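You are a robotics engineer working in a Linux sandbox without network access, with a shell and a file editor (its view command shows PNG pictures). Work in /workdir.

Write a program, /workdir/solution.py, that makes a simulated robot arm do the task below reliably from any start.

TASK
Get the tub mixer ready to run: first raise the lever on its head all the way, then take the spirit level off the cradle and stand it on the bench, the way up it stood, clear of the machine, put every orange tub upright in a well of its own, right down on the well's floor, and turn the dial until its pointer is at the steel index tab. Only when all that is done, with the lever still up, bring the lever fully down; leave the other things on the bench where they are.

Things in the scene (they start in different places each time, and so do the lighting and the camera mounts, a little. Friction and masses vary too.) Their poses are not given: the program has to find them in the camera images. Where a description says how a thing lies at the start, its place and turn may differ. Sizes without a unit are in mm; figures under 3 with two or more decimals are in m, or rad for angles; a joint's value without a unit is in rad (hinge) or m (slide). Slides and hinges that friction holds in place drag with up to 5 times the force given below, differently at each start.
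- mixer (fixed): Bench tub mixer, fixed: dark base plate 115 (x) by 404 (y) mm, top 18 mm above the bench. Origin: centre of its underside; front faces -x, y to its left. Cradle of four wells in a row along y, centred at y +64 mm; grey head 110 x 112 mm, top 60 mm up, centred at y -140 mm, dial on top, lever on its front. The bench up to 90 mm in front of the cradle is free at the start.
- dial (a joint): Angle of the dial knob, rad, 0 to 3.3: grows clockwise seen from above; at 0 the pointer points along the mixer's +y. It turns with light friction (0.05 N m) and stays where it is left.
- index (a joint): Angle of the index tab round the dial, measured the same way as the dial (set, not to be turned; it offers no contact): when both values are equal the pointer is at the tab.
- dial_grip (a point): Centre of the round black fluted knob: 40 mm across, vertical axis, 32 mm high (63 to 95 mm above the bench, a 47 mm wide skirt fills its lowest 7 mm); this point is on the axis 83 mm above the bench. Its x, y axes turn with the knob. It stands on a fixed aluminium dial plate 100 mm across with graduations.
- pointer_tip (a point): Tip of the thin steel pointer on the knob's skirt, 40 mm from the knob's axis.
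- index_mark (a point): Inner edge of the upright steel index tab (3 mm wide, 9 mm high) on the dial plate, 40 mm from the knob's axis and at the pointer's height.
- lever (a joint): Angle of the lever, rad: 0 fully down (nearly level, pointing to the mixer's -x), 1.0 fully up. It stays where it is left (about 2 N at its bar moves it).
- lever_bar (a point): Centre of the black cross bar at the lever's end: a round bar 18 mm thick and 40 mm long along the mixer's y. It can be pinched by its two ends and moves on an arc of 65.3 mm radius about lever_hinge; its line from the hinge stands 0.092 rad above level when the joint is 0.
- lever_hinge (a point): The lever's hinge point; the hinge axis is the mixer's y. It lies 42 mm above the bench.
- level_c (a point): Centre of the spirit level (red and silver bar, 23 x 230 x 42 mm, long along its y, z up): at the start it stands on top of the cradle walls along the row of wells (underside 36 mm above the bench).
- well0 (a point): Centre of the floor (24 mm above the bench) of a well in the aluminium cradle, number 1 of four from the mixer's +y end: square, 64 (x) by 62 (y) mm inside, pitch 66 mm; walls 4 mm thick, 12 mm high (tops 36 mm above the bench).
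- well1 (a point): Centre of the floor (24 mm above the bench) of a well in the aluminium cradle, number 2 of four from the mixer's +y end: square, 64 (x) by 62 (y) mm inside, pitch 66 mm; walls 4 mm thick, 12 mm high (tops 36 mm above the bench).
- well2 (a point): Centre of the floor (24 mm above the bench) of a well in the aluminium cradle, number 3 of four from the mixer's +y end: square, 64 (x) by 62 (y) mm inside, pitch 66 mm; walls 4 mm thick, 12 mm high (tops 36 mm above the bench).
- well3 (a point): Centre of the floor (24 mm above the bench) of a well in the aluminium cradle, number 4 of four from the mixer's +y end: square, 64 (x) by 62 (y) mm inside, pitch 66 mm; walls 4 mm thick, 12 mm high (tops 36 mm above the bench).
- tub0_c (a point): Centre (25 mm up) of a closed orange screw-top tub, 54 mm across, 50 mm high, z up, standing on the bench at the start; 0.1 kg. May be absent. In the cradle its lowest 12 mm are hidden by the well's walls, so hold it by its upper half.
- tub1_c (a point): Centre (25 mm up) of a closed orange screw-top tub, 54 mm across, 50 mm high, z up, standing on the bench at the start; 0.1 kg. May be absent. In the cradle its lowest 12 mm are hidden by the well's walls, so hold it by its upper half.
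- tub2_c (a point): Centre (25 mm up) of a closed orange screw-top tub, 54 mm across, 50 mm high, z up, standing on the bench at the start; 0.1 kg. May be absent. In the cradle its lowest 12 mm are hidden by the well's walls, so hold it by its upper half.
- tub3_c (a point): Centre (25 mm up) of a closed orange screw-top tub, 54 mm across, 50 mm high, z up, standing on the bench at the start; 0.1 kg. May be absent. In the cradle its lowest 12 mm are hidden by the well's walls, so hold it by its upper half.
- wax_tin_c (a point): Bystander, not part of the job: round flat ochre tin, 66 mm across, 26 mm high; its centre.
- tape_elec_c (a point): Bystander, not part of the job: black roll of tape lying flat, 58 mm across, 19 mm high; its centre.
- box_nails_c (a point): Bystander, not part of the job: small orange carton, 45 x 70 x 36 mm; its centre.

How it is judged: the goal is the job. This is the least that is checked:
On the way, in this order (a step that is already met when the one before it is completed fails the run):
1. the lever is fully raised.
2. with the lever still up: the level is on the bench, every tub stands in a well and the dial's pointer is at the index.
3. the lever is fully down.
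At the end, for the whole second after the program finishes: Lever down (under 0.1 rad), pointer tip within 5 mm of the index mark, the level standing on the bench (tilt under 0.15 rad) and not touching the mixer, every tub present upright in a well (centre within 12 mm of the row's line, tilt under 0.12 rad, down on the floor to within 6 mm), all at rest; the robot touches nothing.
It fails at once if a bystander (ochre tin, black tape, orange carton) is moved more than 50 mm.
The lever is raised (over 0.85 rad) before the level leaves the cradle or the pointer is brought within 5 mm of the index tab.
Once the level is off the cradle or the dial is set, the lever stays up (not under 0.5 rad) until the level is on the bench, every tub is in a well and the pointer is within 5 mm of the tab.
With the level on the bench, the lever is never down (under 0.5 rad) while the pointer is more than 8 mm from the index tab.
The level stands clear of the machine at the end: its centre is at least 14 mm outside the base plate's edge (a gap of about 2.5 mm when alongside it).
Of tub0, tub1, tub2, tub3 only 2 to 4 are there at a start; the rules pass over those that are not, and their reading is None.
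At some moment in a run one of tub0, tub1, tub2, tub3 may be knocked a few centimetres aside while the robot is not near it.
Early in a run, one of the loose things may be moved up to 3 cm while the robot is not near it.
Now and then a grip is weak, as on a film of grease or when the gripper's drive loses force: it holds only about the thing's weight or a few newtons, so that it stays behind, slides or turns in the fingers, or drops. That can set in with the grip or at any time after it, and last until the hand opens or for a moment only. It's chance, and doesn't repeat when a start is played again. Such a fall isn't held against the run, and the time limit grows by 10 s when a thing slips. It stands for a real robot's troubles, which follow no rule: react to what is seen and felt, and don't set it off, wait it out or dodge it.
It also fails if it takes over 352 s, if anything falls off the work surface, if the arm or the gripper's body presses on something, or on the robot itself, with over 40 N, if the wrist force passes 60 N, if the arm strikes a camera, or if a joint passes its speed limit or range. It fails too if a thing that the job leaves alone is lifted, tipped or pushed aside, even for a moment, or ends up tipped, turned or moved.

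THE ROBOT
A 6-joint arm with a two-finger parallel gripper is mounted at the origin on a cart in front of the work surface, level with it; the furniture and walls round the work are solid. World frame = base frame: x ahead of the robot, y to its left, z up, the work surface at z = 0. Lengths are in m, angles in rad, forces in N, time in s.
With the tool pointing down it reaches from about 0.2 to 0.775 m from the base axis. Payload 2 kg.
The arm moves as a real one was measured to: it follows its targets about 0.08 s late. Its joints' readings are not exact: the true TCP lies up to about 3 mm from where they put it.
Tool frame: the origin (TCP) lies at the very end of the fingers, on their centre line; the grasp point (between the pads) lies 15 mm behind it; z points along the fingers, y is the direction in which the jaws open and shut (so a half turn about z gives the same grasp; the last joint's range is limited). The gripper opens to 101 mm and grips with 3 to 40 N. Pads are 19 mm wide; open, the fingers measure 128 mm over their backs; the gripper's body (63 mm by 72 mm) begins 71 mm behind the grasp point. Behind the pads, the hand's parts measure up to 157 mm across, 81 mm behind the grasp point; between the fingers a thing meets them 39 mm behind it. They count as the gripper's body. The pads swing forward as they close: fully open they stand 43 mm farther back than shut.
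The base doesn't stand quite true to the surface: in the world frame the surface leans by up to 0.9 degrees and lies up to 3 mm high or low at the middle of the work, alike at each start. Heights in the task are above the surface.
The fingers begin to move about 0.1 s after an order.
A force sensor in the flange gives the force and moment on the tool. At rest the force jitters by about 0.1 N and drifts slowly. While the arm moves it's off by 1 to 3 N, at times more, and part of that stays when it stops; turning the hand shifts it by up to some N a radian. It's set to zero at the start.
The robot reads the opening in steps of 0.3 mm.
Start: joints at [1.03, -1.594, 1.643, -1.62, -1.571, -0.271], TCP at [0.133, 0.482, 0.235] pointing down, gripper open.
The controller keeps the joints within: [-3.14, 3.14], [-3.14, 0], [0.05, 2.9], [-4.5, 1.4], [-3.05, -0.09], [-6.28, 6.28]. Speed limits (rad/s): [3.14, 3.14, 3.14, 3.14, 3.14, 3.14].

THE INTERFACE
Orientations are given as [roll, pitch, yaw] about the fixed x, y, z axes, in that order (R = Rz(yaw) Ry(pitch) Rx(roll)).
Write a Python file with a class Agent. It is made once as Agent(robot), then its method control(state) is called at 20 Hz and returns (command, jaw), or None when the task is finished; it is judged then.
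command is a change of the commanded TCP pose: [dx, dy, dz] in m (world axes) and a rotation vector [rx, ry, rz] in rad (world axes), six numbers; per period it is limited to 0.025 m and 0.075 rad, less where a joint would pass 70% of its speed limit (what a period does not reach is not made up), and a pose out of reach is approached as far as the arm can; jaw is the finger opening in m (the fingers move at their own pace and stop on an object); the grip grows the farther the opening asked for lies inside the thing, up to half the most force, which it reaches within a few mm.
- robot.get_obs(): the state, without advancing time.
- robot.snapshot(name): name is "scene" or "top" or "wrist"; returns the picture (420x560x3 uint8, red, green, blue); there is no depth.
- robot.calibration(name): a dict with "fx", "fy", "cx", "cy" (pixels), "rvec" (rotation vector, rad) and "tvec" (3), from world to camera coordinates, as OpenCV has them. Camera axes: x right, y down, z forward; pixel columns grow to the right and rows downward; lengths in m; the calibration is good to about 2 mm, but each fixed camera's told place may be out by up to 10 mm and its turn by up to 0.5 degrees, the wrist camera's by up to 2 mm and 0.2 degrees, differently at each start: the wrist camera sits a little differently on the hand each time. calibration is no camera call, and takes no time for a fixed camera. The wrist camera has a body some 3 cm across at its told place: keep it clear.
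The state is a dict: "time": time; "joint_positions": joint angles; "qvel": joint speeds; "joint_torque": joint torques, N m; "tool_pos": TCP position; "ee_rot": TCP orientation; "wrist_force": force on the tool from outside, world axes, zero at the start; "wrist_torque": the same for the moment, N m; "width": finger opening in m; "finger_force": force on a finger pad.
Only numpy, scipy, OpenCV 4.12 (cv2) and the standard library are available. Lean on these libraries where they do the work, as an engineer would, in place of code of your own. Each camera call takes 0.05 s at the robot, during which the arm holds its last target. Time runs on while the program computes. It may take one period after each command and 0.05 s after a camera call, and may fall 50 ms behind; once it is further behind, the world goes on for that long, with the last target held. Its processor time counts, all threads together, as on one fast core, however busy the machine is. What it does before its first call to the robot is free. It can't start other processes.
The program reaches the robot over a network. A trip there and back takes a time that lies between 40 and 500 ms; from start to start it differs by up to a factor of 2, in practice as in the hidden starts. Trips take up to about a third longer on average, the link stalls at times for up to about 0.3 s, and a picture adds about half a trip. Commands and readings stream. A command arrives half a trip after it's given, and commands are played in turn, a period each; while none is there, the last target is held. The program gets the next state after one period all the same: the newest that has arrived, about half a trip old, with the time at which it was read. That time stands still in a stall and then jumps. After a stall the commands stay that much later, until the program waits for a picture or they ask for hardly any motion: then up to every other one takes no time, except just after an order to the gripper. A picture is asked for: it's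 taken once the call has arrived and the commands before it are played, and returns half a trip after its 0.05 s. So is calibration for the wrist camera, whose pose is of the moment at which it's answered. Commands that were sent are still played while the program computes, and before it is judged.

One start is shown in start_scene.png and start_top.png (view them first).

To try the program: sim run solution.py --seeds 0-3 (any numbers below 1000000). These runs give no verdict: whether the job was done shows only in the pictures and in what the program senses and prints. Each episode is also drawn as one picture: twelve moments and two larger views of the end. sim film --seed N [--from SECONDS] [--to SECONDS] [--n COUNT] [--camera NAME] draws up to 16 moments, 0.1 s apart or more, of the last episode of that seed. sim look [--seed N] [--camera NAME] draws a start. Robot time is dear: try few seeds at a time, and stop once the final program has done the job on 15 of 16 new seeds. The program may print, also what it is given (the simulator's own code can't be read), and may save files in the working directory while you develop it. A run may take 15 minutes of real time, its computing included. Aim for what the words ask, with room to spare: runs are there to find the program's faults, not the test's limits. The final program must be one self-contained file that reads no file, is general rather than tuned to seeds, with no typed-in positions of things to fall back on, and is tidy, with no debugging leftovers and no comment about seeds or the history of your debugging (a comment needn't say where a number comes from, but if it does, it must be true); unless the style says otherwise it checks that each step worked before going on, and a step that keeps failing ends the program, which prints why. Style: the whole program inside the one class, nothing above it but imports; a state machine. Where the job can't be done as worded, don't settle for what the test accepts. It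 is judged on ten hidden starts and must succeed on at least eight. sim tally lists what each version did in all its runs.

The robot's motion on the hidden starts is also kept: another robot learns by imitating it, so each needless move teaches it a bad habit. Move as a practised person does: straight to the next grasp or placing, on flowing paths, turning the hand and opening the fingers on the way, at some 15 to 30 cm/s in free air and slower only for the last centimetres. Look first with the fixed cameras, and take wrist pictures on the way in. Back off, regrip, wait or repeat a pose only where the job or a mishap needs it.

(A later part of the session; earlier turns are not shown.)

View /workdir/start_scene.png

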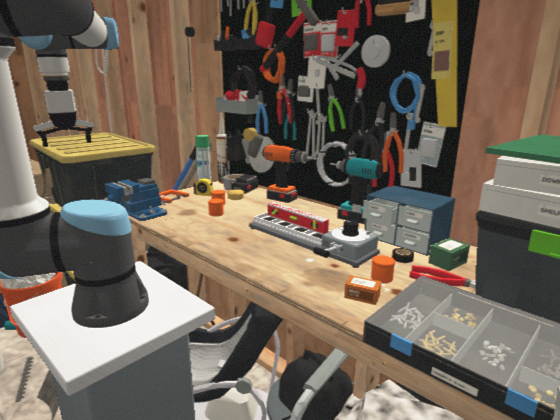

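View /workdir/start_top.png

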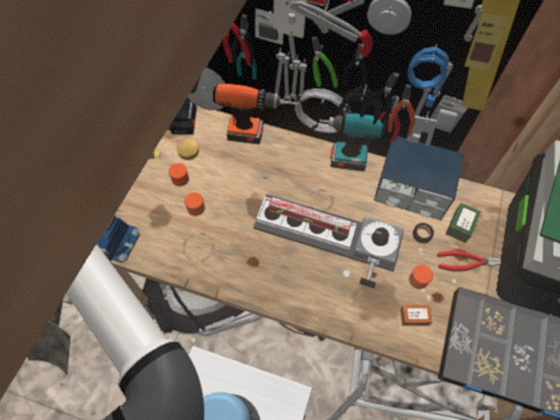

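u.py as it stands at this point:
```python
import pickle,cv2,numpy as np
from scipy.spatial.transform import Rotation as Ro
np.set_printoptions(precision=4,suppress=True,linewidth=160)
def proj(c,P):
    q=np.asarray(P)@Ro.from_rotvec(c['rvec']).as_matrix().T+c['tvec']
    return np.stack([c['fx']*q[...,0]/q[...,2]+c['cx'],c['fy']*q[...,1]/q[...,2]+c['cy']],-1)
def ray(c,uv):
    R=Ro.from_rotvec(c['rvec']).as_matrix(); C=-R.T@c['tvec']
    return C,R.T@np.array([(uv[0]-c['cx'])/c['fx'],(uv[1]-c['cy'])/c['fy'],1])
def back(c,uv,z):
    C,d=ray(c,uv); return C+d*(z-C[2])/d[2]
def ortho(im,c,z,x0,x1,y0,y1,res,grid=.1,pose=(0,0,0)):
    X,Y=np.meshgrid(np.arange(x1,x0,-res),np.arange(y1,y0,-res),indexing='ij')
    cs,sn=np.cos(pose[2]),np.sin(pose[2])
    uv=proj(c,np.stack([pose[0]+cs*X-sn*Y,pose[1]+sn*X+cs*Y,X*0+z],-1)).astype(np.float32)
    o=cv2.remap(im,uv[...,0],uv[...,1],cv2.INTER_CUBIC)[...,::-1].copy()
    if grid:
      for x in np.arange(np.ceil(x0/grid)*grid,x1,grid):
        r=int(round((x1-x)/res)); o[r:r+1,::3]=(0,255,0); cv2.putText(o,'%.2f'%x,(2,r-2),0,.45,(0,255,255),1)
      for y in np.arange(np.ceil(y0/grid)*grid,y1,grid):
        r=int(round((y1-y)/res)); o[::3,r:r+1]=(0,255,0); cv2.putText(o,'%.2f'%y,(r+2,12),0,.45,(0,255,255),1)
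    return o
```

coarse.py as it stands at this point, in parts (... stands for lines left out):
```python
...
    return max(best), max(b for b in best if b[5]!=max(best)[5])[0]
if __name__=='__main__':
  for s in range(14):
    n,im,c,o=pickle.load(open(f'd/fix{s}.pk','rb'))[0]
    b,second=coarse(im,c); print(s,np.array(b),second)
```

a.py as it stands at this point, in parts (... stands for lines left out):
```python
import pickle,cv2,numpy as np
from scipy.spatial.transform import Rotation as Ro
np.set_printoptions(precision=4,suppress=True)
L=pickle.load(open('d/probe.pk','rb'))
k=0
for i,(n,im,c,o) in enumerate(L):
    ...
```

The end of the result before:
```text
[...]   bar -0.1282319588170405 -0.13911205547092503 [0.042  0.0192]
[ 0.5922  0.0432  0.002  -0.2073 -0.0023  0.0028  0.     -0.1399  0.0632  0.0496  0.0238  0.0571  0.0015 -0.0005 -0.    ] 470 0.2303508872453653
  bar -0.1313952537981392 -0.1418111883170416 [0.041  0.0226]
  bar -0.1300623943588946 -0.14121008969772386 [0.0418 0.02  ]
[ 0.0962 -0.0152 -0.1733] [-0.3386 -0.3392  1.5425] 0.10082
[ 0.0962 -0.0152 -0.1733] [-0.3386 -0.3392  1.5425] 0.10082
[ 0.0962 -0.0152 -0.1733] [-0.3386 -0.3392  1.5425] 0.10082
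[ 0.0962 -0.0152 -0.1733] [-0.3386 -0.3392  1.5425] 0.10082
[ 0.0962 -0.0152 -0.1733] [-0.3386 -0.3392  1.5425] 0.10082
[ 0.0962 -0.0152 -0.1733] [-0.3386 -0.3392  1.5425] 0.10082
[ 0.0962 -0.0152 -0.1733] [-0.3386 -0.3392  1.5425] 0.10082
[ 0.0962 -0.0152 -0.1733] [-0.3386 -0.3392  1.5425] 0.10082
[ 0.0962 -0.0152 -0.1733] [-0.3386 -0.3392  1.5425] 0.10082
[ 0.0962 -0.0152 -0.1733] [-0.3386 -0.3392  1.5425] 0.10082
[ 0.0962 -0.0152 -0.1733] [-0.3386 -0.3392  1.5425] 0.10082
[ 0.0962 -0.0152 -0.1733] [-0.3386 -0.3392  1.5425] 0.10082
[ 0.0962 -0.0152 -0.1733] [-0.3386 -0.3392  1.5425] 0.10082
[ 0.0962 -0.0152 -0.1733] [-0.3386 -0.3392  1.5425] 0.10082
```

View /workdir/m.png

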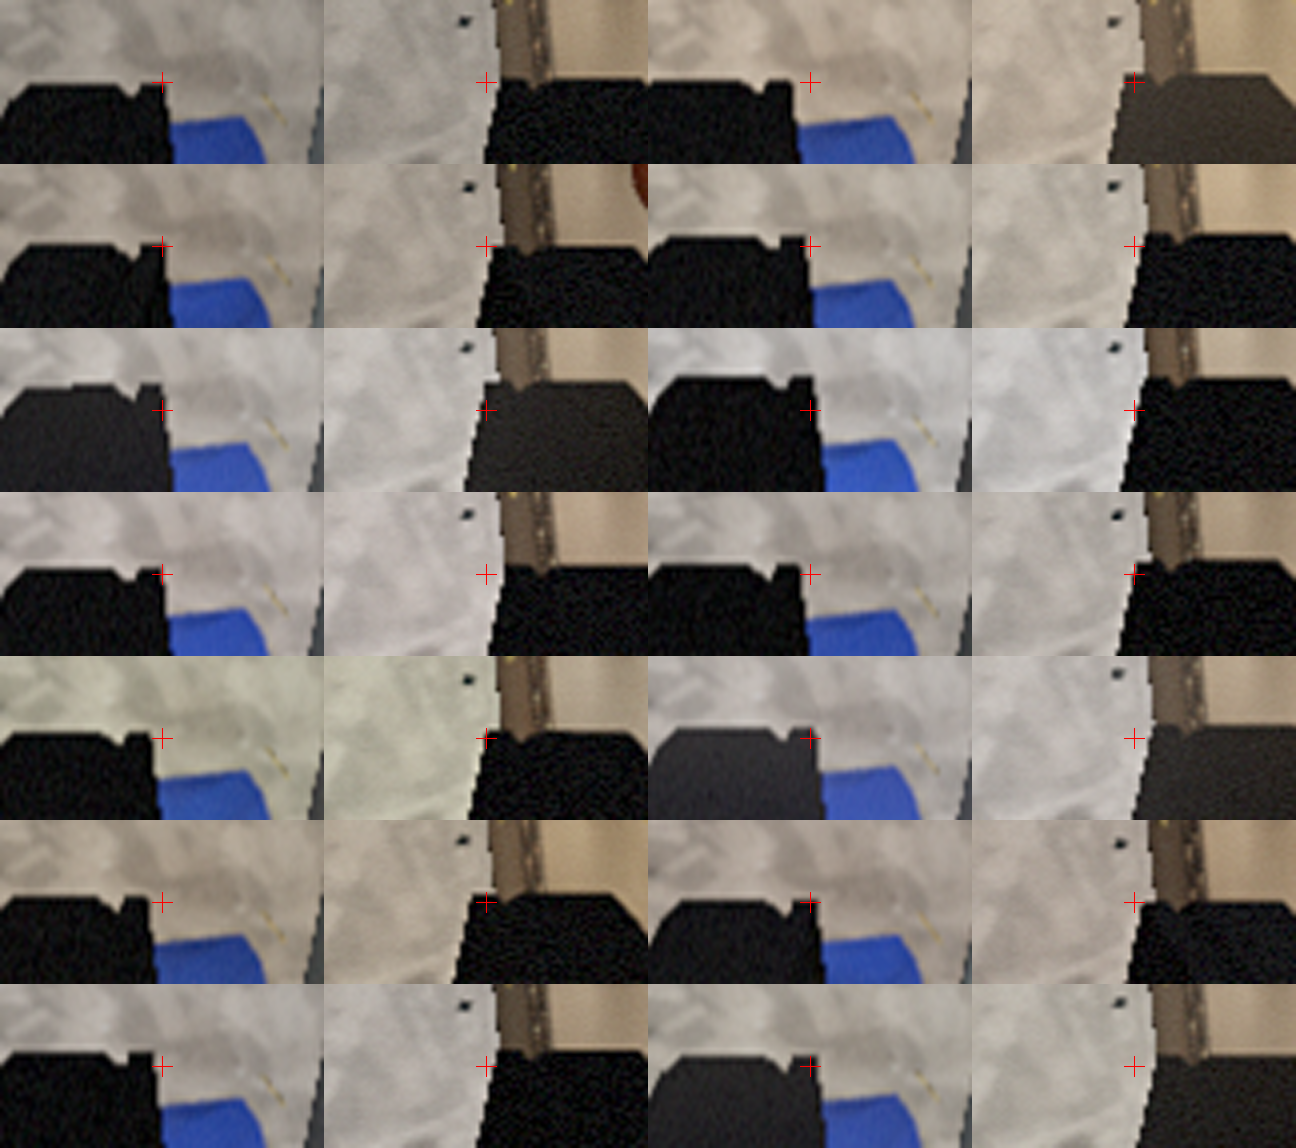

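```bash
cd /workdir; cat > solution.py <<'E'
from types import SimpleNamespace

import cv2
import numpy as np
from scipy.optimize import least_squares, linear_sum_assignment
from scipy.spatial.transform import Rotation


class Agent:
    """Gets the tub mixer ready: lever up, level off, tubs in, dial set, lever down.

    A state machine. Each state is a generator that yields one command per
    period and returns the name of the next state.

    A pose is [x, y, z, yaw, tilt], turned by Rz(yaw) Ry(tilt); with no tilt
    the hand points down, its camera on the side of its yaw.
    """

    # The mixer, in its own frame.
    DIAL = np.array([0.0, -0.140, 0.063])
    KNOB_TOP = 0.095
    HINGE = np.array([-0.065, -0.140, 0.042])
    LEVER_ARM = 0.0653
    LEVER_RISE = 0.092
    WELLS = np.array([[0.0, 0.163 - 0.066 * i, 0.024] for i in range(4)])
    CRADLE = np.array([0.0, 0.064, 0.036])
    PLATE = np.array([0.0575, 0.202])

    # Loose things; their origin is their centre.
    LEVEL = np.array([0.0115, 0.115, 0.021])
    TUB_RADIUS = 0.027
    TUB_HALF = 0.025

    # Widths gripped, and how far the fingertips reach past the thing's centre.
    BAR_WIDTH, BAR_DEPTH = 0.040, 0.012
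    KNOB_WIDTH, KNOB_DEPTH = 0.040, 0.020
    LEVEL_WIDTH, LEVEL_DEPTH = 0.023, 0.003
    TUB_WIDTH, TUB_DEPTH = 0.054, -0.003
    SQUEEZE = 0.009
    GAP = 0.022

    PERIOD = 0.05
    SPEED = 0.27
    NEAR_SPEED = 0.06
    TURN_SPEED = 1.35
    ACCEL = 0.8
    REACH = 0.80
    TRIES = 4

    def __init__(self, robot):
        self.robot = robot
        self.obs = None
        self.pose = None
        self.jaw = 0.101
        self.lens = None
        self.mount = None
        self.top = None
        self.mixer = None
        self.lever = self.dial = self.index = None
        self.level = None
        self.level_spot = None
        self.tubs = []
        self.tub_count = 0
        self.filled = set()
        self.failures = {}
        self.enter("survey")

    # ------------------------------------------------------------ state machine

    def control(self, state):
        self.obs = state
        while self.state != "done":
            try:
                return next(self.action)
            except StopIteration as finished:
                self.enter(finished.value)
        return None

    def enter(self, state):
        self.state = state
        self.action = None if state == "done" else getattr(self, state)()

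    def retry(self, state, why):
        """The state that repairs a failure, unless this one keeps coming back."""
        self.failures[why] = self.failures.get(why, 0) + 1
        if self.failures[why] >= self.TRIES:
            return self.give_up(why)
        print(f"{why}; trying again")
        return state

    def give_up(self, why):
        print(f"Stopped, job not done: {why}")
        return "withdraw"

    # ------------------------------------------------------------------- states

    def survey(self):
        """Find the mixer and the tubs from above, and calibrate the wrist camera."""
        if self.pose is None:
            self.pose = np.r_[self.obs["tool_pos"], self.obs["ee_rot"][2], 0.0]
            self.calibrate_wrist()
        yield self.command(self.pose)
        self.top = self.fixed_view("top")
        self.mixer = self.find_mixer(self.top)
        if self.mixer is None:
            return self.retry("survey", "the mixer is not in the top picture")
        self.tub_count = len(self.find_tubs(self.top, self.mixer[2]))
        if not 2 <= self.tub_count <= 4:
            return self.retry("survey", "the top picture does not show 2 to 4 tubs")
        return "read_head"

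    def read_head(self):
        """On the way to the lever, measure the mixer, its dial and its lever."""
        yield from self.move([self.at([-0.030, -0.130, 0.140])], jaw=self.BAR_WIDTH + self.GAP)
        view = yield from self.wrist_view()
        rough = self.mixer.copy()
        centre, _ = self.find_dials(view, self.at(self.DIAL)[:2], 0.09)[0]
        self.mixer[:2] += centre - self.at(self.DIAL)[:2]
        if not self.refine_mixer(view, first=True):
            return self.retry("read_head", "the mixer is not clear in the wrist picture")
        self.top.origin = self.top.origin + self.mixer[:3] - rough[:3]
        self.tubs = self.find_tubs(self.top, self.mixer[2])
        self.lever = self.read_lever(view)
        self.dial = self.read_pointer(view)
        self.index = self.read_index(view)
        if self.dial is None or self.index is None:
            return self.retry("read_head", "the dial cannot be read")
        return "raise_lever"

    def raise_lever(self):
        yield from self.swing_lever(1.0)
        if self.lever < 0.93:
            return self.retry("raise_lever", "the lever is not fully up")
        return "pick_level"

    def pick_level(self):
        guess = self.at(self.CRADLE + [0, 0, self.LEVEL[2]]) if self.level is None else self.level
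        look = self.offset(guess, [-0.018, -0.020, 0.120], 0.25)
        yield from self.travel(look, jaw=self.LEVEL_WIDTH + self.GAP)
        view = yield from self.wrist_view()
        level = self.find_level(view, guess)
        if level is None:
            return self.retry("pick_level", "the level is not seen standing")
        self.level = level
        self.hide(view, self.place(level, self.box(self.LEVEL + 0.003)))
        self.refine_mixer(view)
        self.level_spot = self.choose_level_spot(view)

        grip = self.grip_pose(level, self.LEVEL_WIDTH, self.LEVEL_DEPTH, np.pi / 2)
        yield from self.move([self.above(grip, 0.055), grip], slow_end=0.02)
        if not (yield from self.close(self.LEVEL_WIDTH)):
            yield from self.release(self.LEVEL_WIDTH)
            return self.retry("pick_level", "the grip on the level failed")
        return "place_level"

    def place_level(self):
        goal = self.grip_pose(self.level_spot, self.LEVEL_WIDTH, self.LEVEL_DEPTH, np.pi / 2)
        height = max(self.pose[2], goal[2] + self.CRADLE[2]) + 0.022
        path = [self.raised(self.pose, height), self.raised(goal, height), goal]
        held = yield from self.carry(path, self.LEVEL_WIDTH, blend=0.02)
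        yield from self.release(self.LEVEL_WIDTH)
        if not held:
            self.level[:2] = (self.level[:2] + self.obs["tool_pos"][:2]) / 2
            return self.retry("pick_level", "the level slipped")
        self.level = self.level_spot
        view = yield from self.wrist_view()
        if not self.level_stands(view):
            return self.retry("pick_level", "the level is not standing where it was put")
        return "pick_tub"

    def pick_tub(self):
        if len(self.filled) >= self.tub_count:
            return "turn_dial"
        if not self.tubs:
            return "search"
        # From the +y end of the bench to the other, so as to finish beside the dial.
        self.tubs.sort(key=lambda t: (self.local(t)[1] < -0.1, np.linalg.norm(t[:2] - self.pose[:2])))
        guess = self.tubs[0]
        square = self.mixer[3] + np.pi / 2
        look = np.r_[guess[:2], guess[2] + 0.105, self.choose_grip_yaw(self.top, guess, square), 0.0]
        yield from self.travel(look, jaw=self.TUB_WIDTH + self.GAP)
        view = yield from self.wrist_view()
        tub = self.update_tubs(view)
        if tub is None:
            return self.retry("search", "a tub is not where it was")

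        yaw = self.choose_grip_yaw(view, tub, look[3])
        grip = self.grip_pose(np.r_[tub[:3], yaw, 0.0], self.TUB_WIDTH, self.TUB_DEPTH)
        yield from self.move([self.above(grip, 0.045), grip], slow_end=0.02)
        if not (yield from self.close(self.TUB_WIDTH)):
            yield from self.release(self.TUB_WIDTH)
            return self.retry("pick_tub", "the grip on a tub failed")
        self.tubs.pop(0)
        return "place_tub"

    def place_tub(self):
        well = self.choose_well()
        seat = self.at(self.WELLS[well] + [0, 0, self.TUB_HALF], np.pi / 2)
        goal = self.grip_pose(seat, self.TUB_WIDTH, self.TUB_DEPTH)
        held = yield from self.carry(self.tub_route(goal), self.TUB_WIDTH, blend=0.03)
        yield from self.release(self.TUB_WIDTH)
        if not held:
            return self.retry("search", "a tub slipped")
        view = yield from self.wrist_view()
        tub = self.fit_tub(view, seat)
        if tub is None or self.well_of(tub) != well:
            return self.retry("search", "a tub is not down in its well")
        self.filled.add(well)
        return "pick_tub"

    def search(self):
        yield from self.travel(self.raised(self.pose, 0.2))
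        yield from self.wrist_view()
        self.fixed_view("top")
        return self.give_up("search")

    def turn_dial(self):
        """Take the knob so that the turn ends with the hand square to the lever."""
        knob = [*self.DIAL[:2], self.KNOB_TOP]
        grip = self.grip_pose(self.at(knob, self.index - self.dial), self.KNOB_WIDTH, self.KNOB_DEPTH)
        yield from self.travel(grip, jaw=self.KNOB_WIDTH + self.GAP, descent=0.045)
        if (yield from self.close(self.KNOB_WIDTH)):
            yield from self.move([np.r_[grip[:3], self.mixer[3], 0.0]])
        yield from self.release(self.KNOB_WIDTH)
        return "check_ready"

    def check_ready(self):
        """Between knob and lever, see that the dial is set and the tubs are in."""
        yield from self.move([self.at([-0.040, self.DIAL[1], 0.100])], slow_start=0.01)
        view = yield from self.wrist_view()
        self.refine_mixer(view)
        dial = self.read_pointer(view)
        if dial is None:
            return self.retry("check_ready", "the dial cannot be read")
        self.dial = dial
        self.lever = self.read_lever(view)
        if abs(self.index - self.dial) > 0.06:
            return self.retry("turn_dial", "the pointer is not at the index")
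        self.fixed_view("scene")
        return "lower_lever"

    def lower_lever(self):
        yield from self.swing_lever(0.0)
        if self.lever > 0.06:
            return self.retry("lower_lever", "the lever is not fully down")
        return "withdraw"

    def withdraw(self):
        yield from self.move([self.above(self.pose, 0.06)], slow_start=0.01)
        return "done"

    # ------------------------------------------------------------------- skills

    def swing_lever(self, angle):
        """Pinch the bar by its ends, take it round to the angle, let go and read it."""
        arc = [self.grip_pose(self.bar(a), self.BAR_WIDTH, self.BAR_DEPTH)
               for a in np.linspace(self.lever, angle, 12)]
        drop = self.pose[2] - arc[0][2]
        approach = [self.above(arc[0], 0.04)] if drop > 0.06 else []
        yield from self.move(approach + arc[:1], slow_end=0.015)
        if (yield from self.close(self.BAR_WIDTH)):
            yield from self.move(arc[1:], speed=0.09, slow_end=0.01,
                                 guard=lambda: self.lost(self.BAR_WIDTH))
        yield from self.release(self.BAR_WIDTH)
        self.lever = self.read_lever((yield from self.wrist_view()))

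    def close(self, width):
        """Grip a thing of this width; true if the fingers stopped on it."""
        opening = self.jaw
        self.jaw = width - self.SQUEEZE
        seen = []
        for _ in range(60):
            yield self.command(self.pose)
            if self.obs["width"] < opening - 0.004 and (not seen or self.obs["time"] > seen[-1][0]):
                seen.append((self.obs["time"], self.obs["width"]))
            stopped = len(seen) > 3 and seen[-4][1] - seen[-1][1] < 0.0005
            firm = self.obs["finger_force"] > 12 and self.obs["width"] < width + 0.002
            if stopped or firm:
                break
        return abs(self.obs["width"] - width) < 0.005

    def release(self, width):
        self.jaw = width + self.GAP
        for _ in range(6):
            yield self.command(self.pose)

    def lost(self, width):
        return self.obs["width"] < width - 0.6 * self.SQUEEZE

    def carry(self, path, width, blend):
        """Take the held thing along the path; false if it left the fingers."""
        yield from self.move(path, blend=blend, slow_start=0.01, slow_end=0.022,
                             guard=lambda: self.lost(width))
        yield from self.arrive()
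        return not self.lost(width)

    def arrive(self):
        """Wait until the readings show the arm at its target."""
        for _ in range(20):
            if np.linalg.norm(self.obs["tool_pos"] - self.pose[:3]) < 0.001:
                return
            yield self.command(self.pose)

    # ----------------------------------------------------------------- planning

    def grip_pose(self, thing, width, depth, turn=0.0):
        """The hand's pose that has its fingertips this deep past the thing's origin."""
        return thing + [0, 0, -depth - self.retreat(width), turn, 0]

    @staticmethod
    def retreat(width):
        """How far behind the TCP the swinging fingers end at this opening."""
        return 0.055 * (0.998 - np.sqrt(1 - min(width / 0.110 + 0.062, 0.99) ** 2))

    def bar(self, angle):
        angle += self.LEVER_RISE
        return self.at(self.HINGE + self.LEVER_ARM * np.array([-np.cos(angle), 0, np.sin(angle)]))

    def skyline(self, path, margin):
        """Height of the tallest known thing within the margin of a path."""
        things = [(self.at(self.DIAL + [x, 0, 0]), r, 0.110) for x, r in ((0, 0.03), (-0.09, 0.025))]
        things.append((self.at(self.DIAL), 0.075, 0.065))
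        things += [(self.at(self.WELLS[i]), self.TUB_RADIUS, 0.074) for i in self.filled]
        line = np.vstack([np.linspace(a[:2], b[:2], 50) for a, b in zip(path, path[1:])])
        heights = [h for c, r, h in things if np.linalg.norm(line - c[:2], axis=1).min() < r + margin]
        return self.mixer[2] + max(heights + [2 * self.TUB_HALF])

    def travel(self, goal, jaw=None, descent=0.0):
        """Take the empty hand up out of where it is and over everything to the goal."""
        clear = self.skyline([self.pose, goal], 0.055) + 0.015
        path = []
        if self.pose[2] < clear:
            path.append(self.raised(self.pose, clear + 0.012))
        if descent:
            path.append(self.raised(goal, max(clear, goal[2] + descent)))
        elif goal[2] < clear:
            path.append(self.raised(goal, clear))
        yield from self.move(path + [goal], jaw=jaw, slow_end=0.02 if descent else 0.0)

    def tub_route(self, goal):
        """Low over the bench to the well, passing in front of the head and its lever."""
        hang = self.TUB_HALF - self.TUB_DEPTH - self.retreat(self.TUB_WIDTH)
        margin = self.TUB_RADIUS + 0.008
        start, end = self.local(self.pose), self.local(goal)
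        routes = [[], [self.at([-0.085, end[1], 0])]]
        routes.append([self.at([-0.175, self.DIAL[1], 0]), self.at([-0.11, end[1], 0])])
        options = []
        for vias in routes:
            line = [self.pose] + vias + [goal]
            height = max(self.skyline(line, margin) + hang + 0.016, self.pose[2] + 0.03)
            steps = np.linalg.norm(np.diff(np.array(line)[:, :2], axis=0), axis=1)
            share = np.r_[0, np.cumsum(steps)] / max(steps.sum(), 1e-6)
            yaws = self.pose[3] + share * (goal[3] - self.pose[3])
            path = [np.r_[p[:2], height, yaw, 0.0] for p, yaw in zip(line, yaws)]
            options.append((steps.sum() + 3 * height, path + [goal]))
        return min(options, key=lambda option: option[0])[1]

    def choose_well(self):
        """The well that leaves the nearer ones to the tubs still waiting on that side."""
        free = [i for i in range(4) if i not in self.filled]
        side = self.local(self.pose)[1]
        if side < self.CRADLE[1]:
            return free[-1]
        waiting = sum(self.local(t)[1] > self.CRADLE[1] for t in self.tubs)
        return free[min(waiting, len(free) - 1)]

    def well_of(self, tub):
        """The well in which this tub is seated, if any."""
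        for i, error in enumerate(abs(self.local(tub) - self.WELLS - [0, 0, self.TUB_HALF])):
            if error[0] < 0.009 and error[1] < 0.008 and error[2] < 0.005:
                return i
        return None

    def clearance(self, view, centre, span, own=None):
        """A function that gives the free distance round points on the bench."""
        step = 0.002
        grid = self.grid(centre[:2], span, step, self.mixer[2] + 0.03)
        taken = ~self.wooden(view) & (view.visible > 0)
        taken = cv2.morphologyEx(taken.astype(np.uint8), cv2.MORPH_OPEN, np.ones((3, 3)))
        if own is not None:
            cv2.fillConvexPoly(taken, self.hull(view, own), 0)
        free = self.sample(view, taken.astype(np.float32), grid) < 0.5
        distance = step * cv2.distanceTransform(free.astype(np.uint8), cv2.DIST_L2, 5)

        def measure(points):
            cells = np.clip(np.round((points[:, :2] - grid[0, 0, :2]) / step), 0, len(grid) - 1)
            return distance[tuple(cells.astype(int).T)].min()
        return measure

    def choose_grip_yaw(self, view, tub, preferred):
        """The yaw nearest the preferred one at which the open fingers have room."""
        room = self.clearance(view, tub, 0.12, self.place(tub, self.tub_shape() * 1.2))
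        half = (self.TUB_WIDTH + self.GAP) / 2
        fingers = np.array([[x, s * (half + y), 0] for x in (-0.01, 0.01) for y in (0, 0.007, 0.014)
                            for s in (-1, 1)])

        def merit(turn):
            gap = room(self.place(np.r_[tub[:3], preferred + turn, 0], fingers))
            return min(gap, 0.012) + 0.2 * min(gap, 0.025) - 0.003 * abs(turn)
        return preferred + max(np.linspace(-1.6, 1.6, 33), key=merit)

    def choose_level_spot(self, view):
        """Free bench in front of the cradle, well off the plate and the lever."""
        room = self.clearance(view, self.at(self.CRADLE + [-0.1, 0, 0]), 0.22)
        body = np.array([[0, y, 0] for y in np.linspace(-1, 1, 24) * self.LEVEL[1]])
        tubs = self.tubs + self.find_tubs(view, self.mixer[2])

        def merit(spot):
            line = self.place(self.at(spot), body)
            gap = min([room(line + self.place(self.at([-0.01, 0, 0]), [[0, 0, 0]]) - self.mixer[:3])]
                      + [np.linalg.norm(line[:, :2] - t[:2], axis=1).min() - self.TUB_RADIUS for t in tubs])
            return min(gap, 0.028) - 0.05 * np.hypot(spot[0], 2 * (spot[1] - self.CRADLE[1]))
        spots = [[x, self.CRADLE[1] + y, self.LEVEL[2]] for x in np.arange(-0.090, -0.15, -0.01)
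                 for y in np.arange(-0.02, 0.041, 0.01)]
        return self.at(max(spots, key=merit))

    # ------------------------------------------------------------------- motion

    def command(self, pose):
        turn = self.attitude(pose) * self.attitude(self.pose).inv()
        step = np.r_[pose[:3] - self.pose[:3], turn.as_rotvec()]
        self.pose = np.array(pose)
        return step, self.jaw

    def move(self, waypoints, jaw=None, speed=None, blend=0.04, slow_start=0.0, slow_end=0.0,
             guard=None):
        """One flowing move past the waypoints to the last; brakes if the guard trips."""
        speed = speed or self.SPEED
        scale = np.array([1, 1, 1, 1, 1]) * np.r_[np.ones(3), np.full(2, self.SPEED / self.TURN_SPEED)]
        path = self.rounded(np.array([self.pose] + list(waypoints)), scale, blend)
        if len(path) < 3:
            return True
        steps = np.linalg.norm(np.diff(path * scale, axis=0), axis=1)
        along = np.r_[0, np.cumsum(steps)]
        heading = np.diff(path * scale, axis=0) / steps[:, None]
        bend = np.linalg.norm(np.diff(heading[:, :3], axis=0), axis=1) / steps[1:]
        limit = np.r_[0, np.minimum(speed, np.sqrt(self.ACCEL / (bend + 1e-6))), 0]
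        near = (along < slow_start) | (along > along[-1] - slow_end)
        limit[near] = np.minimum(limit[near], self.NEAR_SPEED)
        pace = np.sqrt((limit ** 2 + 2 * self.ACCEL * abs(along[:, None] - along)).min(axis=1))
        times = np.r_[0, np.cumsum(2 * steps / (pace[1:] + pace[:-1]))]

        # A short moving average over the progress takes the jerk out of it.
        progress = np.interp(np.arange(0, times[-1] + 3 * self.PERIOD, self.PERIOD), times, along)
        progress = np.convolve(np.r_[0, progress], [0.25, 0.5, 0.25], "valid")
        if jaw is not None:
            self.jaw = jaw
        for i, s in enumerate(progress):
            if guard and i and guard():
                rate = s - progress[i - 1]
                for s in progress[i - 1] + rate * np.cumsum([0.75, 0.5, 0.25]):
                    yield self.command(np.array([np.interp(s, along, c) for c in path.T]))
                return False
            yield self.command(np.array([np.interp(s, along, c) for c in path.T]))
        return True

    @staticmethod
    def rounded(corners, scale, blend):
        """Closely spaced poses along a polyline whose corners are rounded off."""
        def length(a, b):
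            return np.linalg.norm((b - a) * scale)

        corners = [c for i, c in enumerate(corners) if i == 0 or length(corners[i - 1], c) > 1e-4]
        points = [corners[0]]
        u = np.linspace(0, 1, 16)[:, None]
        for i in range(1, len(corners) - 1):
            before, corner, after = corners[i - 1:i + 2]
            share_in = min(blend / length(before, corner), 0.6 if i == 1 else 0.48)
            share_out = min(blend / length(corner, after), 0.48)
            entry, leave = corner + share_in * (before - corner), corner + share_out * (after - corner)
            points.extend((1 - u) ** 2 * entry + 2 * u * (1 - u) * corner + u ** 2 * leave)
        points = np.array(points + [corners[-1]])
        along = np.r_[0, np.cumsum(np.linalg.norm(np.diff(points * scale, axis=0), axis=1))]
        if along[-1] < 1e-4:
            return points[:1]
        even = np.linspace(0, along[-1], int(along[-1] / 0.003) + 4)
        return np.column_stack([np.interp(even, along, c) for c in points.T])

    # ----------------------------------------------------------------- geometry

    @staticmethod
    def attitude(pose):
        return Rotation.from_euler("yz", [pose[4], pose[3]])

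    @staticmethod
    def place(pose, points):
        """World coordinates of points given in the frame of a pose."""
        cz, sz, cy, sy = np.cos(pose[3]), np.sin(pose[3]), np.cos(pose[4]), np.sin(pose[4])
        turn = np.array([[cz * cy, -sz, cz * sy], [sz * cy, cz, sz * sy], [-sy, 0, cy]])
        return np.asarray(points) @ turn.T + pose[:3]

    def offset(self, pose, point, turn=0.0):
        return np.r_[self.place(pose, point), pose[3] + turn, 0.0]

    def at(self, point, turn=0.0):
        """The pose at a point of the mixer's frame, turned from the mixer's yaw."""
        return self.offset(self.mixer, point, turn)

    def local(self, pose):
        return self.attitude(self.mixer).inv().apply(pose[:3] - self.mixer[:3])

    @staticmethod
    def raised(pose, height):
        return np.r_[pose[:2], height, pose[3:]]

    def above(self, pose, rise):
        return self.raised(pose, pose[2] + rise)

    @staticmethod
    def box(half):
        return half * np.array([[x, y, z] for x in (-1, 1) for y in (-1, 1) for z in (-1, 1)])

    @staticmethod
    def circle(centre, radius, count):
        angles = np.arange(count) * 2 * np.pi / count
        return centre + radius * np.column_stack([np.cos(angles), np.sin(angles), 0 * angles])

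    @staticmethod
    def grid(centre, span, step, height):
        ticks = np.arange(-span, span + step / 2, step)
        x, y = np.meshgrid(centre[0] + ticks, centre[1] + ticks, indexing="ij")
        return np.dstack([x, y, np.full_like(x, height)])

    def tub_shape(self):
        rings = ((0.024, self.TUB_RADIUS), (0.013, self.TUB_RADIUS), (-0.024, 0.0255))
        return np.vstack([self.circle([0, 0, z], r, 60) for z, r in rings])

    # ------------------------------------------------------------------ cameras

    @staticmethod
    def make_view(image, lens, axes, origin):
        """A picture with its camera; axes turns camera into world directions."""
        image = image.astype(np.float32)
        return SimpleNamespace(
            image=image, grey=image.mean(axis=2), axes=axes, origin=origin,
            focal=np.array([lens["fx"], lens["fy"]]), centre=np.array([lens["cx"], lens["cy"]]),
            visible=np.ones(image.shape[:2], np.uint8))

    def fixed_view(self, name):
        image = self.robot.snapshot(name)
        lens = self.robot.calibration(name)
        axes = Rotation.from_rotvec(lens["rvec"]).as_matrix().T
        return self.make_view(image, lens, axes, -axes @ lens["tvec"])

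    def calibrate_wrist(self):
        """The camera's seat on the hand, corrected by where it sees the open fingers."""
        view = self.fixed_view("wrist")
        self.lens = dict(zip(("fx", "fy", "cx", "cy"), np.r_[view.focal, view.centre]))
        tool = Rotation.from_euler("xyz", self.obs["ee_rot"]).as_matrix()
        view.axes, view.origin = tool.T @ view.axes, tool.T @ (view.origin - self.obs["tool_pos"])
        self.mount = view.axes, view.origin

    def wrist_view(self):
        """A picture from the hand at rest, with the gripper masked out."""
        for _ in range(2):
            yield self.command(self.pose)
        image = self.robot.snapshot("wrist")
        self.obs = self.robot.get_obs()
        tool = Rotation.from_euler("xyz", self.obs["ee_rot"]).as_matrix()
        tcp = self.obs["tool_pos"]
        view = self.make_view(image, self.lens, tool @ self.mount[0], tcp + tool @ self.mount[1])
        half, tip = self.obs["width"] / 2 - 0.002, 0.001 - self.retreat(self.obs["width"])
        finger = [(half, tip), (half + 0.016, tip), (half + 0.02, tip - 0.03), (half, tip - 0.03)]
        link = [(half, tip - 0.027), (half + 0.04, tip - 0.018), (0.07, -0.09), (-0.003, -0.09)]
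        for outline, thickness in ((finger, 0.010), (link, 0.013)):
            for side in (-1, 1):
                part = [[x, side * y, z] for y, z in outline for x in (-thickness, thickness)]
                self.hide(view, np.array(part) @ tool.T + tcp)
        view.visible[390:] = 0
        return view

    @staticmethod
    def project(view, points):
        ray = (points - view.origin) @ view.axes
        return view.centre + view.focal * ray[..., :2] / ray[..., 2:]

    def sample(self, view, image, points):
        """The image's values at a two-dimensional array of world points."""
        return cv2.remap(image, self.project(view, points).astype(np.float32), None, cv2.INTER_LINEAR)

    def hull(self, view, points):
        return cv2.convexHull(np.round(self.project(view, points)).astype(np.int32))

    def hide(self, view, points):
        cv2.fillConvexPoly(view.visible, self.hull(view, points), 0)

    @staticmethod
    def tints(view):
        """Red over green and green over blue, as shares of the brightness."""
        red, green, blue = cv2.split(cv2.GaussianBlur(view.image, (0, 0), 0.7))
        total = red + green + blue + 20
        return (red - green) / total, (green - blue) / total

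    def orange(self, view):
        warm, yellow = self.tints(view)
        return (warm > 0.19) & (yellow > 0.03)

    def red(self, view):
        warm, yellow = self.tints(view)
        return (warm > 0.15) & (yellow < 0.02)

    def wooden(self, view):
        warm, yellow = self.tints(view)
        return (warm + yellow > 0.05) & (warm < 0.19) & (yellow > 0.015) & (view.grey > 60)

    # --------------------------------------------------------------- perception

    def fit_edges(self, view, shade, model, pose, slack, reaches):
        """Fit a pose so that the model's edges lie on those of the image.

        The model gives, for a pose, edge points and their directions in its own
        frame, with the brighter shade to the right as seen. Returns the pose
        and the share of the visible points that match.
        """
        shade = cv2.GaussianBlur(shade, (0, 0), 0.8)
        visible = view.visible.astype(np.float32)
        prior, slack = pose.copy(), np.array(slack)
        match = 0.0
        for reach in reaches:
            points, directions = model(pose)
            pixels = self.project(view, self.place(pose, points))
            ahead = self.project(view, self.place(pose, points + 1e-3 * directions)) - pixels
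            normals = ahead[:, ::-1] * [-1, 1] / np.linalg.norm(ahead, axis=1)[:, None]
            ticks = np.arange(-reach - 1, reach + 1.1, 0.5)
            probes = (pixels[:, None] + normals[:, None] * ticks[:, None]).astype(np.float32)
            slope = np.gradient(cv2.remap(shade, probes, None, cv2.INTER_LINEAR), axis=1)
            seen = cv2.remap(visible, probes, None, cv2.INTER_LINEAR) > 0.99
            slope[~seen] = 0
            peak = slope[:, 1:-1].argmax(axis=1) + 1
            left, top, right = (slope[np.arange(len(peak)), peak + k] for k in (-1, 0, 1))
            shift = ticks[peak] + 0.25 * (left - right) / np.minimum(left - 2 * top + right, -1e-6)
            seen = seen[:, len(ticks) // 2 - 4:len(ticks) // 2 + 5].all(axis=1)
            use = seen & (top > 2.0)
            if use.sum() < 12:
                return pose, 0.0
            points, normals = points[use], normals[use]
            targets = pixels[use] + normals * np.clip(shift[use], -reach - 1, reach + 1)[:, None]

            def errors(x):
                pixels = self.project(view, self.place(prior + x * slack, points))
                return np.r_[((pixels - targets) * normals).sum(axis=1), x * reach / 3]
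            start = np.divide(pose - prior, slack, out=np.zeros(5), where=slack > 0)
            fit = least_squares(errors, start, loss="cauchy", f_scale=reach / 4, max_nfev=12, ftol=1e-4)
            pose = prior + fit.x * slack
            match = np.sum(abs(fit.fun[:-5]) < 1.2) / seen.sum()
        return pose, match

    def find_dials(self, view, centre, span):
        """The places, best first, that look like a dark knob on a bright plate."""
        step, half = 0.003, 15
        grid = self.grid(centre, span, step, 0.068)
        shade = self.sample(view, view.image.min(axis=2), grid)
        radius = step * np.hypot(*np.mgrid[-half:half + 1, -half:half + 1])
        score = cv2.matchTemplate(shade, np.float32(radius > 0.025), cv2.TM_CCOEFF_NORMED,
                                  mask=np.float32(radius < 0.046))
        score = np.nan_to_num(score, posinf=0, neginf=0)
        score[score > 1] = 0
        found = []
        for _ in range(4):
            _, best, _, (j, i) = cv2.minMaxLoc(score)
            found.append((grid[i + half, j + half, :2], best))
            cv2.circle(score, (j, i), 12, -1, -1)
        return found

    def find_mixer(self, view):
        """The mixer's rough pose: a dial at one end of a long grey plate."""
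        grey = np.float32(sum(self.tints(view)) < 0.06)
        x, y = np.meshgrid(np.arange(-0.08, 0.081, 0.005), np.arange(-0.22, 0.225, 0.005))
        plate = np.dstack([x, y, np.full_like(x, 0.015)])
        inside = (abs(x) < self.PLATE[0]) & (abs(y) < self.PLATE[1])
        best, best_score = None, 1.25
        for centre, likeness in self.find_dials(view, [self.REACH / 2, 0.0], 0.48):
            for yaw in np.arange(-0.8, 0.8, 0.02):
                pose = self.offset(np.r_[centre, 0, yaw, 0], [0, -self.DIAL[1], 0])
                values = self.sample(view, grey, self.place(pose, plate))
                score = likeness + values[inside].mean() - values[~inside].mean()
                if score > best_score:
                    best, best_score = pose, score
        return best

    def refine_mixer(self, view, first=False):
        """Fit the dial plate, the wells' dark discs and the base plate's sides."""
        rims = [(self.circle(self.DIAL, 0.0497, 72), -1)]
        rims += [(self.circle(well, 0.0238, 36), 1) for i, well in enumerate(self.WELLS)
                 if i not in self.filled]
        points = [rim for rim, _ in rims]
        directions = [s * (np.roll(rim, -1, 0) - np.roll(rim, 1, 0)) * 100 for rim, s in rims]
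        for side in (-1, 1):
            facing = side * self.local(view.origin)[0] > self.PLATE[0]
            x, z = side * (self.PLATE[0] - 0.0003), 0.001 if facing else 0.017
            points.append(np.linspace([x, -0.07, z], [x, 0.19, z], 40))
            directions.append(np.tile([0, side, 0], (40, 1)))
        edges = np.vstack(points), np.vstack(directions)
        slack = [0.01, 0.01, 0.005, 0.05, 0] if first else [0.002, 0.002, 0.002, 0.005, 0]
        pose, match = self.fit_edges(view, view.grey, lambda _: edges, self.mixer, slack,
                                     (12, 8, 4, 3) if first else (5, 3))
        if match > 0.55:
            self.mixer = pose
        return match > 0.55

    def read_lever(self, view):
        """The lever's angle: the one at which the dark bar's outline stands out most."""
        ends = np.vstack([self.circle([0, 0, z], 0.009, 24)[:, [0, 2, 1]] for z in (-0.02, 0.02)])
        shade = np.log(cv2.GaussianBlur(view.grey, (0, 0), 1.0) + 20)
        around = np.linspace(0, 1, 80, endpoint=False)

        def contrast(angle):
            pixels = self.project(view, self.place(self.bar(angle), ends)).astype(np.float32)
            outline = cv2.convexHull(pixels, clockwise=True)[:, 0]
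            outline = np.vstack([outline, outline[:1]])
            along = np.r_[0, np.cumsum(np.linalg.norm(np.diff(outline, axis=0), axis=1))]
            rim = np.column_stack([np.interp(around * along[-1], along, c) for c in outline.T])
            ahead = np.roll(rim, -1, 0) - np.roll(rim, 1, 0)
            normals = ahead[:, ::-1] * [-1, 1] / np.linalg.norm(ahead, axis=1)[:, None]
            probes = np.float32([rim + k * normals for k in (-3, -1.5, 1.5, 3)])
            values = cv2.remap(shade, probes, None, cv2.INTER_LINEAR, borderMode=cv2.BORDER_REPLICATE)
            seen = cv2.remap(view.visible, probes[3:], None, cv2.INTER_NEAREST)[0]
            return np.sum(seen * (values[2:] - values[:2])) / max(seen.sum(), 40)
        return float(np.clip(max(np.arange(-0.05, 1.06, 0.01), key=contrast), 0, 1))

    def read_pointer(self, view):
        """The dial's angle, from the white line that the knob carries above its pointer."""
        step = 0.0004
        patch = self.grid([0, 0], 0.02, step, self.KNOB_TOP - self.DIAL[2])
        shade = self.sample(view, view.grey, self.place(self.at(self.DIAL), patch))
        inside = np.hypot(patch[..., 0], patch[..., 1]) < 0.0175
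        dark, bright = np.percentile(shade[inside], [50, 98])
        if bright < dark + 40:
            return None
        line = patch[inside & (shade > (dark + bright) / 2)][:, :2]
        heading = cv2.fitLine(np.float32(line), cv2.DIST_L2, 0, 0.01, 0.01)[:2, 0]
        heading *= np.sign(heading @ line.mean(axis=0))
        return float((np.arctan2(*heading) + 1.5) % (2 * np.pi) - 1.5)

    def read_index(self, view):
        """The index tab's angle: what darkens the plate's rim besides the graduations."""
        angles, radii = np.meshgrid(np.arange(-0.3, 3.6, 0.005), np.arange(0.034, 0.0487, 0.0003))
        rim = np.dstack([radii * np.sin(angles), radii * np.cos(angles), 0 * radii])
        dial = self.at(self.DIAL)
        shade = self.sample(view, view.grey, self.place(dial, rim))
        plate = cv2.blur(cv2.dilate(cv2.blur(shade, (5, 5)), np.ones((60, 60))), (60, 60))
        darkness = np.clip(1 - shade / plate - 0.06, 0, 0.2)
        pitch = np.pi / 12
        marks = (abs((angles + pitch / 2) % pitch - pitch / 2) * radii < 0.0012) & (radii > 0.041)
        pointer = (abs(angles - (self.dial or 0.0)) < 0.12) & (radii < 0.042)
        usable = ~marks & ~pointer
        pixels = self.project(view, self.place(dial, rim[usable]))
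        tab = self.box(np.array([0.0015, 0.0045, 0.0045])) + [0, 0.0445, 0.0045]

        def score(angle):
            corners = self.project(view, self.place(dial - [0, 0, 0, angle, 0], tab))
            outline = cv2.convexHull(np.float32(corners))[:, 0]
            sides = np.roll(outline, -1, 0) - outline
            near = abs(angles[usable] - angle) < 0.2
            arms = pixels[near][:, None] - outline
            inside = (sides[:, 0] * arms[..., 1] - sides[:, 1] * arms[..., 0] > 0).all(axis=1)
            return darkness[usable][near][inside].sum() / (inside.sum() + 100)
        coarse = max(np.arange(0, 3.31, 0.03), key=score)
        fine = coarse + np.arange(-0.1, 0.101, 0.005)
        scores = np.array([score(a) for a in fine])
        if scores.max() < 0.02:
            return None
        return float(np.average(fine, weights=np.maximum(scores - 0.5 * scores.max(), 0)))

    def find_level(self, view, guess):
        """The standing level's pose: its red end caps span its whole outline."""
        zone = np.zeros_like(view.visible)
        cv2.fillConvexPoly(zone, self.hull(view, self.place(guess, self.box(self.LEVEL + [0.06, 0.06, 0]))), 1)
        red = cv2.morphologyEx(zone * self.red(view) * view.visible, cv2.MORPH_OPEN, np.ones((2, 2)))
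        if red.sum() < 100:
            return None
        angles = np.arange(32) * np.pi / 16
        directions = np.array([np.cos(angles), np.sin(angles)])
        extent = (cv2.convexHull(cv2.findNonZero(red))[:, 0] @ directions).max(axis=0)
        corners = self.box(self.LEVEL - 0.0005)

        def errors(x):
            pose = guess + np.r_[x, 0]
            return np.r_[(self.project(view, self.place(pose, corners)) @ directions).max(axis=0) - extent,
                         x[2] / 0.01]
        fit = least_squares(errors, np.zeros(4), x_scale=[0.01, 0.01, 0.01, 0.1])
        return guess + np.r_[fit.x, 0] if np.sqrt(np.mean(fit.fun ** 2)) < 3 else None

    def level_stands(self, view):
        """Whether the level's narrow top runs on from the fingers with bench either side."""
        wood = np.float32(self.wooden(view))

        def share(x):
            strip = np.linspace([x, 0.02, self.LEVEL[2]], [x, 0.07, self.LEVEL[2]], 30)
            return self.sample(view, wood, self.place(self.level, strip)[None]).mean()
        return share(0.0) < 0.3 and share(-0.02) > 0.5 and share(0.02) > 0.5

    def find_tubs(self, view, floor):
        """Rough poses of the tubs that stand at this height: full orange discs in reach."""
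        step = 0.003
        grid = self.grid([self.REACH / 2, 0.0], 0.6, step, floor + 2 * self.TUB_HALF)
        orange = self.sample(view, np.float32(self.orange(view)), grid)
        disc = np.float32(np.hypot(*np.mgrid[-9:10, -9:10]) * step < self.TUB_RADIUS)
        score = cv2.filter2D(orange, -1, disc / disc.sum())
        score[(np.linalg.norm(grid[..., :2], axis=2) > self.REACH) | (grid[..., 0] < 0.25)] = 0
        tubs = []
        while len(tubs) < 8:
            _, best, _, (j, i) = cv2.minMaxLoc(score)
            if best < 0.85:
                break
            tubs.append(np.r_[grid[i, j, :2], floor + self.TUB_HALF, 0.0, 0.0])
            cv2.circle(score, (j, i), 15, 0, -1)
        return tubs

    def fit_tub(self, view, guess):
        """The exact pose of an upright tub near the guess, from its outline."""
        shape = self.tub_shape()

        def outline(pose):
            pixels = np.float32(self.project(view, self.place(pose, shape)))
            points = shape[cv2.convexHull(pixels, returnPoints=False)[:, 0]]
            return points, np.cross([0, 0, 1], points) * -40
        shade = view.image[..., 0] - view.image[..., 1]
        pose, match = self.fit_edges(view, shade, outline, guess, [0.01, 0.01, 0.004, 0, 0], (14, 7, 3, 3))
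        return pose if match > 0.7 else None

    def update_tubs(self, view):
        """Correct the waiting tubs by a wrist picture; returns the first, if it was seen."""
        seen = [self.fit_tub(view, t) for t in self.find_tubs(view, self.mixer[2])]
        seen = [t for t in seen if t is not None and self.well_of(t) is None]
        if not seen:
            return None
        apart = np.linalg.norm(np.array(self.tubs)[:, None, :2] - np.array(seen)[:, :2], axis=2)
        first = None
        for i, j in zip(*linear_sum_assignment(np.minimum(apart, 0.1))):
            if apart[i, j] < 0.1:
                self.tubs[i] = seen[j]
                first = seen[j] if i == 0 else first
        return first
E
cat > devtail.py <<'E'

import pickle
Base=Agent
class Agent(Base):
    def __init__(s,robot):
        s.views=[]; s.log=[]; s.ev=[]
        Base.__init__(s,robot)
    def note(s,*a):
        t=s.obs['time'] if s.obs else 0
        s.ev.append((t,a)); 
        if VERB: print('%.2f'%t,*[np.round(x,4) if isinstance(x,(np.ndarray,float)) else x for x in a])
    def enter(s,st):
        s.note('>',st); Base.enter(s,st)
    def keep(s,name,v):
        s.views.append(dict(name=name,state=s.state,t=s.obs['time'],im=v.image.astype(np.uint8),axes=v.axes,origin=v.origin,focal=v.focal,centre=v.centre,visible=v.visible.copy(),obs=s.obs,pose=s.pose.copy(),
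          me={k:pickle.loads(pickle.dumps(getattr(s,k,None))) for k in('mixer','level','tubs','filled','dial','index','lever','level_spot','mount')}))
    def fixed_view(s,n):
        v=Base.fixed_view(s,n); s.keep(n,v); return v
    def wrist_view(s,*a,**k):
        v=yield from Base.wrist_view(s,*a,**k); s.keep('wrist',v); return v
    def fit_edges(s,*a):
        r=Base.fit_edges(s,*a); s.note('  fit',r[0],float(r[1]),'moved',(r[0]-a[3])*1e3); return r
    def control(s,st):
        try: r=Base.control(s,st)
        except Exception:
            import traceback; print(traceback.format_exc()); r=None
        s.log.append((s.state,st,s.pose.copy(),s.jaw))
        if r is None:
            k='%07d'%int(-s.views[1]['origin'][1]*1e7)
            pickle.dump(dict(views=s.views,log=s.log,ev=s.ev),open(f'/workdir/d/run_{k}.pk','wb')); print('KEY',k)
        return r
def _w(n):
    def f(s,*a,**k):
        r=getattr(Base,n)(s,*a,**k); s.note('  '+n,r); return r
    setattr(Agent,n,f)
for n in('read_lever','read_pointer','read_index','find_level','level_stands','choose_grip_yaw','choose_well'): _w(n)
E
cat > dev.sh <<'E'
#!/bin/bash
# dev.sh seeds verbose [extra]
cd /workdir; (cat solution.py; echo "VERB=${2:-0}"; cat devtail.py $3) > dev.py
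sim run dev.py --seeds $1 > out.txt 2>&1
awk '/^seed [0-9]+:/{s=$2; sub(":","",s)} /KEY/{system("mv d/run_"$2".pk d/r" s ".pk")} !/KEY|printed:/{print}' out.txt
E
chmod +x dev.sh
cat > off.py <<'E'
from u import *
from types import SimpleNamespace as NS
import solution
from solution import Agent
def load(s): return pickle.load(open(f'd/r{s}.pk','rb'))
def mk(v):
    A=Agent(None)
    for k,x in v['me'].items(): setattr(A,k,pickle.loads(pickle.dumps(x)))
    A.obs=v['obs']; A.pose=v['pose']
    w=A.make_view(v['im'],dict(fx=v['focal'][0],fy=v['focal'][1],cx=v['centre'][0],cy=v['centre'][1]),v['axes'],v['origin']); w.visible=v['visible'].copy()
    return A,w
def cview(im,c):
    ax=Ro.from_rotvec(c['rvec']).as_matrix().T
    return Agent.make_view(im,c,ax,-ax@c['tvec'])
def tile(O,cols,f='m.png'):
    O=list(O)
    while len(O)%cols: O.append(O[0]*0)
    cv2.imwrite(f,np.vstack([np.hstack(O[i:i+cols]) for i in range(0,len(O),cols)]))
def sheet(s,sel=None,cols=4,sc=.85):
    O=[]
    for i,v in enumerate(load(s)['views']):
        if sel and i not in sel: continue
        a=v['im'][...,::-1].copy(); cv2.drawContours(a,cv2.findContours(1-v['visible'],cv2.RETR_LIST,1)[0],-1,(0,255,0),1)
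        cv2.putText(a,'%d %s %.1f'%(i,v['state'],v['t']),(4,16),0,.6,(255,255,0),2); O.append(cv2.resize(a,None,fx=sc,fy=sc,interpolation=cv2.INTER_AREA))
    tile(O,cols)
E
cat > t1.py <<'E'
from off import *
import glob,time
A=Agent(None)
for s in range(14):
    n,im,c,o=pickle.load(open(f'd/fix{s}.pk','rb'))[0]; v=cview(im,c); t=time.time()
    print(s,A.find_mixer(v),[t[:2] for t in A.find_tubs(v,0)],round(time.time()-t,2))
for f in sorted(glob.glob('d/w_*.pk')):
    L,m=pickle.load(open(f,'rb')); A.mixer=np.r_[m[:2],0,m[2],0]; v=cview(*L[4][1:3]); v.visible[240:,:240]=0; v.visible[240:,385:]=0
    t=time.time()
    c,_=A.find_dials(v,A.at(A.DIAL)[:2],.09)[0]; A.mixer[:2]+=c-A.at(A.DIAL)[:2]
    print(A.refine_mixer(v,True),A.mixer,A.read_lever(v)); A.dial=A.read_pointer(v); print(A.dial,A.read_index(v),time.time()-t)
    v=cview(*L[1][1:3]); v.visible[240:]=0
    print([A.fit_tub(v,t) for t in A.find_tubs(v,0.003)])
L=pickle.load(open('d/probe.pk','rb')); v=cview(*L[3][1:3])
print([(t,A.fit_tub(v,t)) for t in A.find_tubs(v,0.003)])
E
python3 t1.py
```

```text
0 [ 0.6463  0.028   0.     -0.24    0.    ] [array([ 0.556, -0.237]), array([0.532, 0.204]), array([0.451, 0.273]), array([0.538, 0.411])] 0.13
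1 [0.6067 0.112  0.     0.24   0.    ] [array([0.424, 0.33 ]), array([ 0.448, -0.315]), array([0.493, 0.378]), array([0.604, 0.375])] 0.13
2 [ 0.6051  0.0477  0.     -0.18    0.    ] [array([ 0.412, -0.237]), array([0.496, 0.351]), array([0.34 , 0.279]), array([0.628, 0.336])] 0.12
3 [ 0.5806 -0.0553  0.      0.06    0.    ] [array([ 0.43 , -0.297]), array([0.445, 0.366]), array([0.547, 0.219]), array([0.517, 0.312])] 0.12
4 [ 0.5898  0.1072  0.     -0.2     0.    ] [array([ 0.436, -0.258]), array([0.526, 0.387]), array([0.508, 0.279])] 0.12
5 [ 0.567   0.1213  0.     -0.1     0.    ] [array([ 0.508, -0.354]), array([0.466, 0.39 ]), array([0.577, 0.402])] 0.12
6 [ 0.6516  0.1009  0.     -0.04    0.    ] [array([0.469, 0.393]), array([ 0.601, -0.252]), array([0.529, 0.333])] 0.11
7 [ 0.609  -0.0797  0.     -0.1     0.    ] [array([ 0.439, -0.285]), array([0.589, 0.201]), array([0.373, 0.303]), array([0.511, 0.345])] 0.12
8 [0.5937 0.0722 0.     0.16   0.    ] [array([ 0.448, -0.366]), array([0.424, 0.225]), array([0.466, 0.402]), array([0.568, 0.348])] 0.12
9 [0.5277 0.0452 0.     0.16   0.    ] [array([ 0.541, -0.234]), array([0.67 , 0.195]), array([0.466, 0.39 ])] 0.12
10 [ 0.6173 -0.0358  0.     -0.16    0.    ] [array([ 0.469, -0.297]), array([0.583, 0.231]), array([0.535, 0.318]), array([0.619, 0.324])] 0.12
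11 [ 0.5206 -0.0884  0.     -0.22    0.    ] [array([ 0.43 , -0.351]), array([0.457, 0.366]), array([0.571, 0.333])] 0.12
12 [ 0.6323  0.1382  0.     -0.16    0.    ] [array([ 0.58, -0.27]), array([0.37 , 0.312])] 0.13
13 [ 0.582  -0.0287  0.     -0.1     0.    ] [array([ 0.424, -0.288]), array([0.472, 0.3  ]), array([0.604, 0.417]), array([0.598, 0.33 ])] 0.12
True [ 0.635   0.0297  0.0026 -0.2445  0.    ] 0.0
0.5121200084686279 2.137840828687817 0.12027168273925781
[array([0.5235, 0.2056, 0.0235, 0.    , 0.    ])]
True [0.6126 0.0996 0.0025 0.2216 0.    ] 0.0
0.5745422840118408 2.7258208245697877 0.11162066459655762
[]
True [ 0.5907  0.0432  0.0018 -0.2089  0.    ] 0.0
0.8102197647094727 2.468480118356421 0.10921788215637207
[]
[(array([0.523, 0.207, 0.028, 0.   , 0.   ]), array([0.5263, 0.2037, 0.0234, 0.    , 0.    ])), (array([0.445, 0.279, 0.028, 0.   , 0.   ]), array([0.4462, 0.2758, 0.0244, 0.    , 0.    ]))]
```

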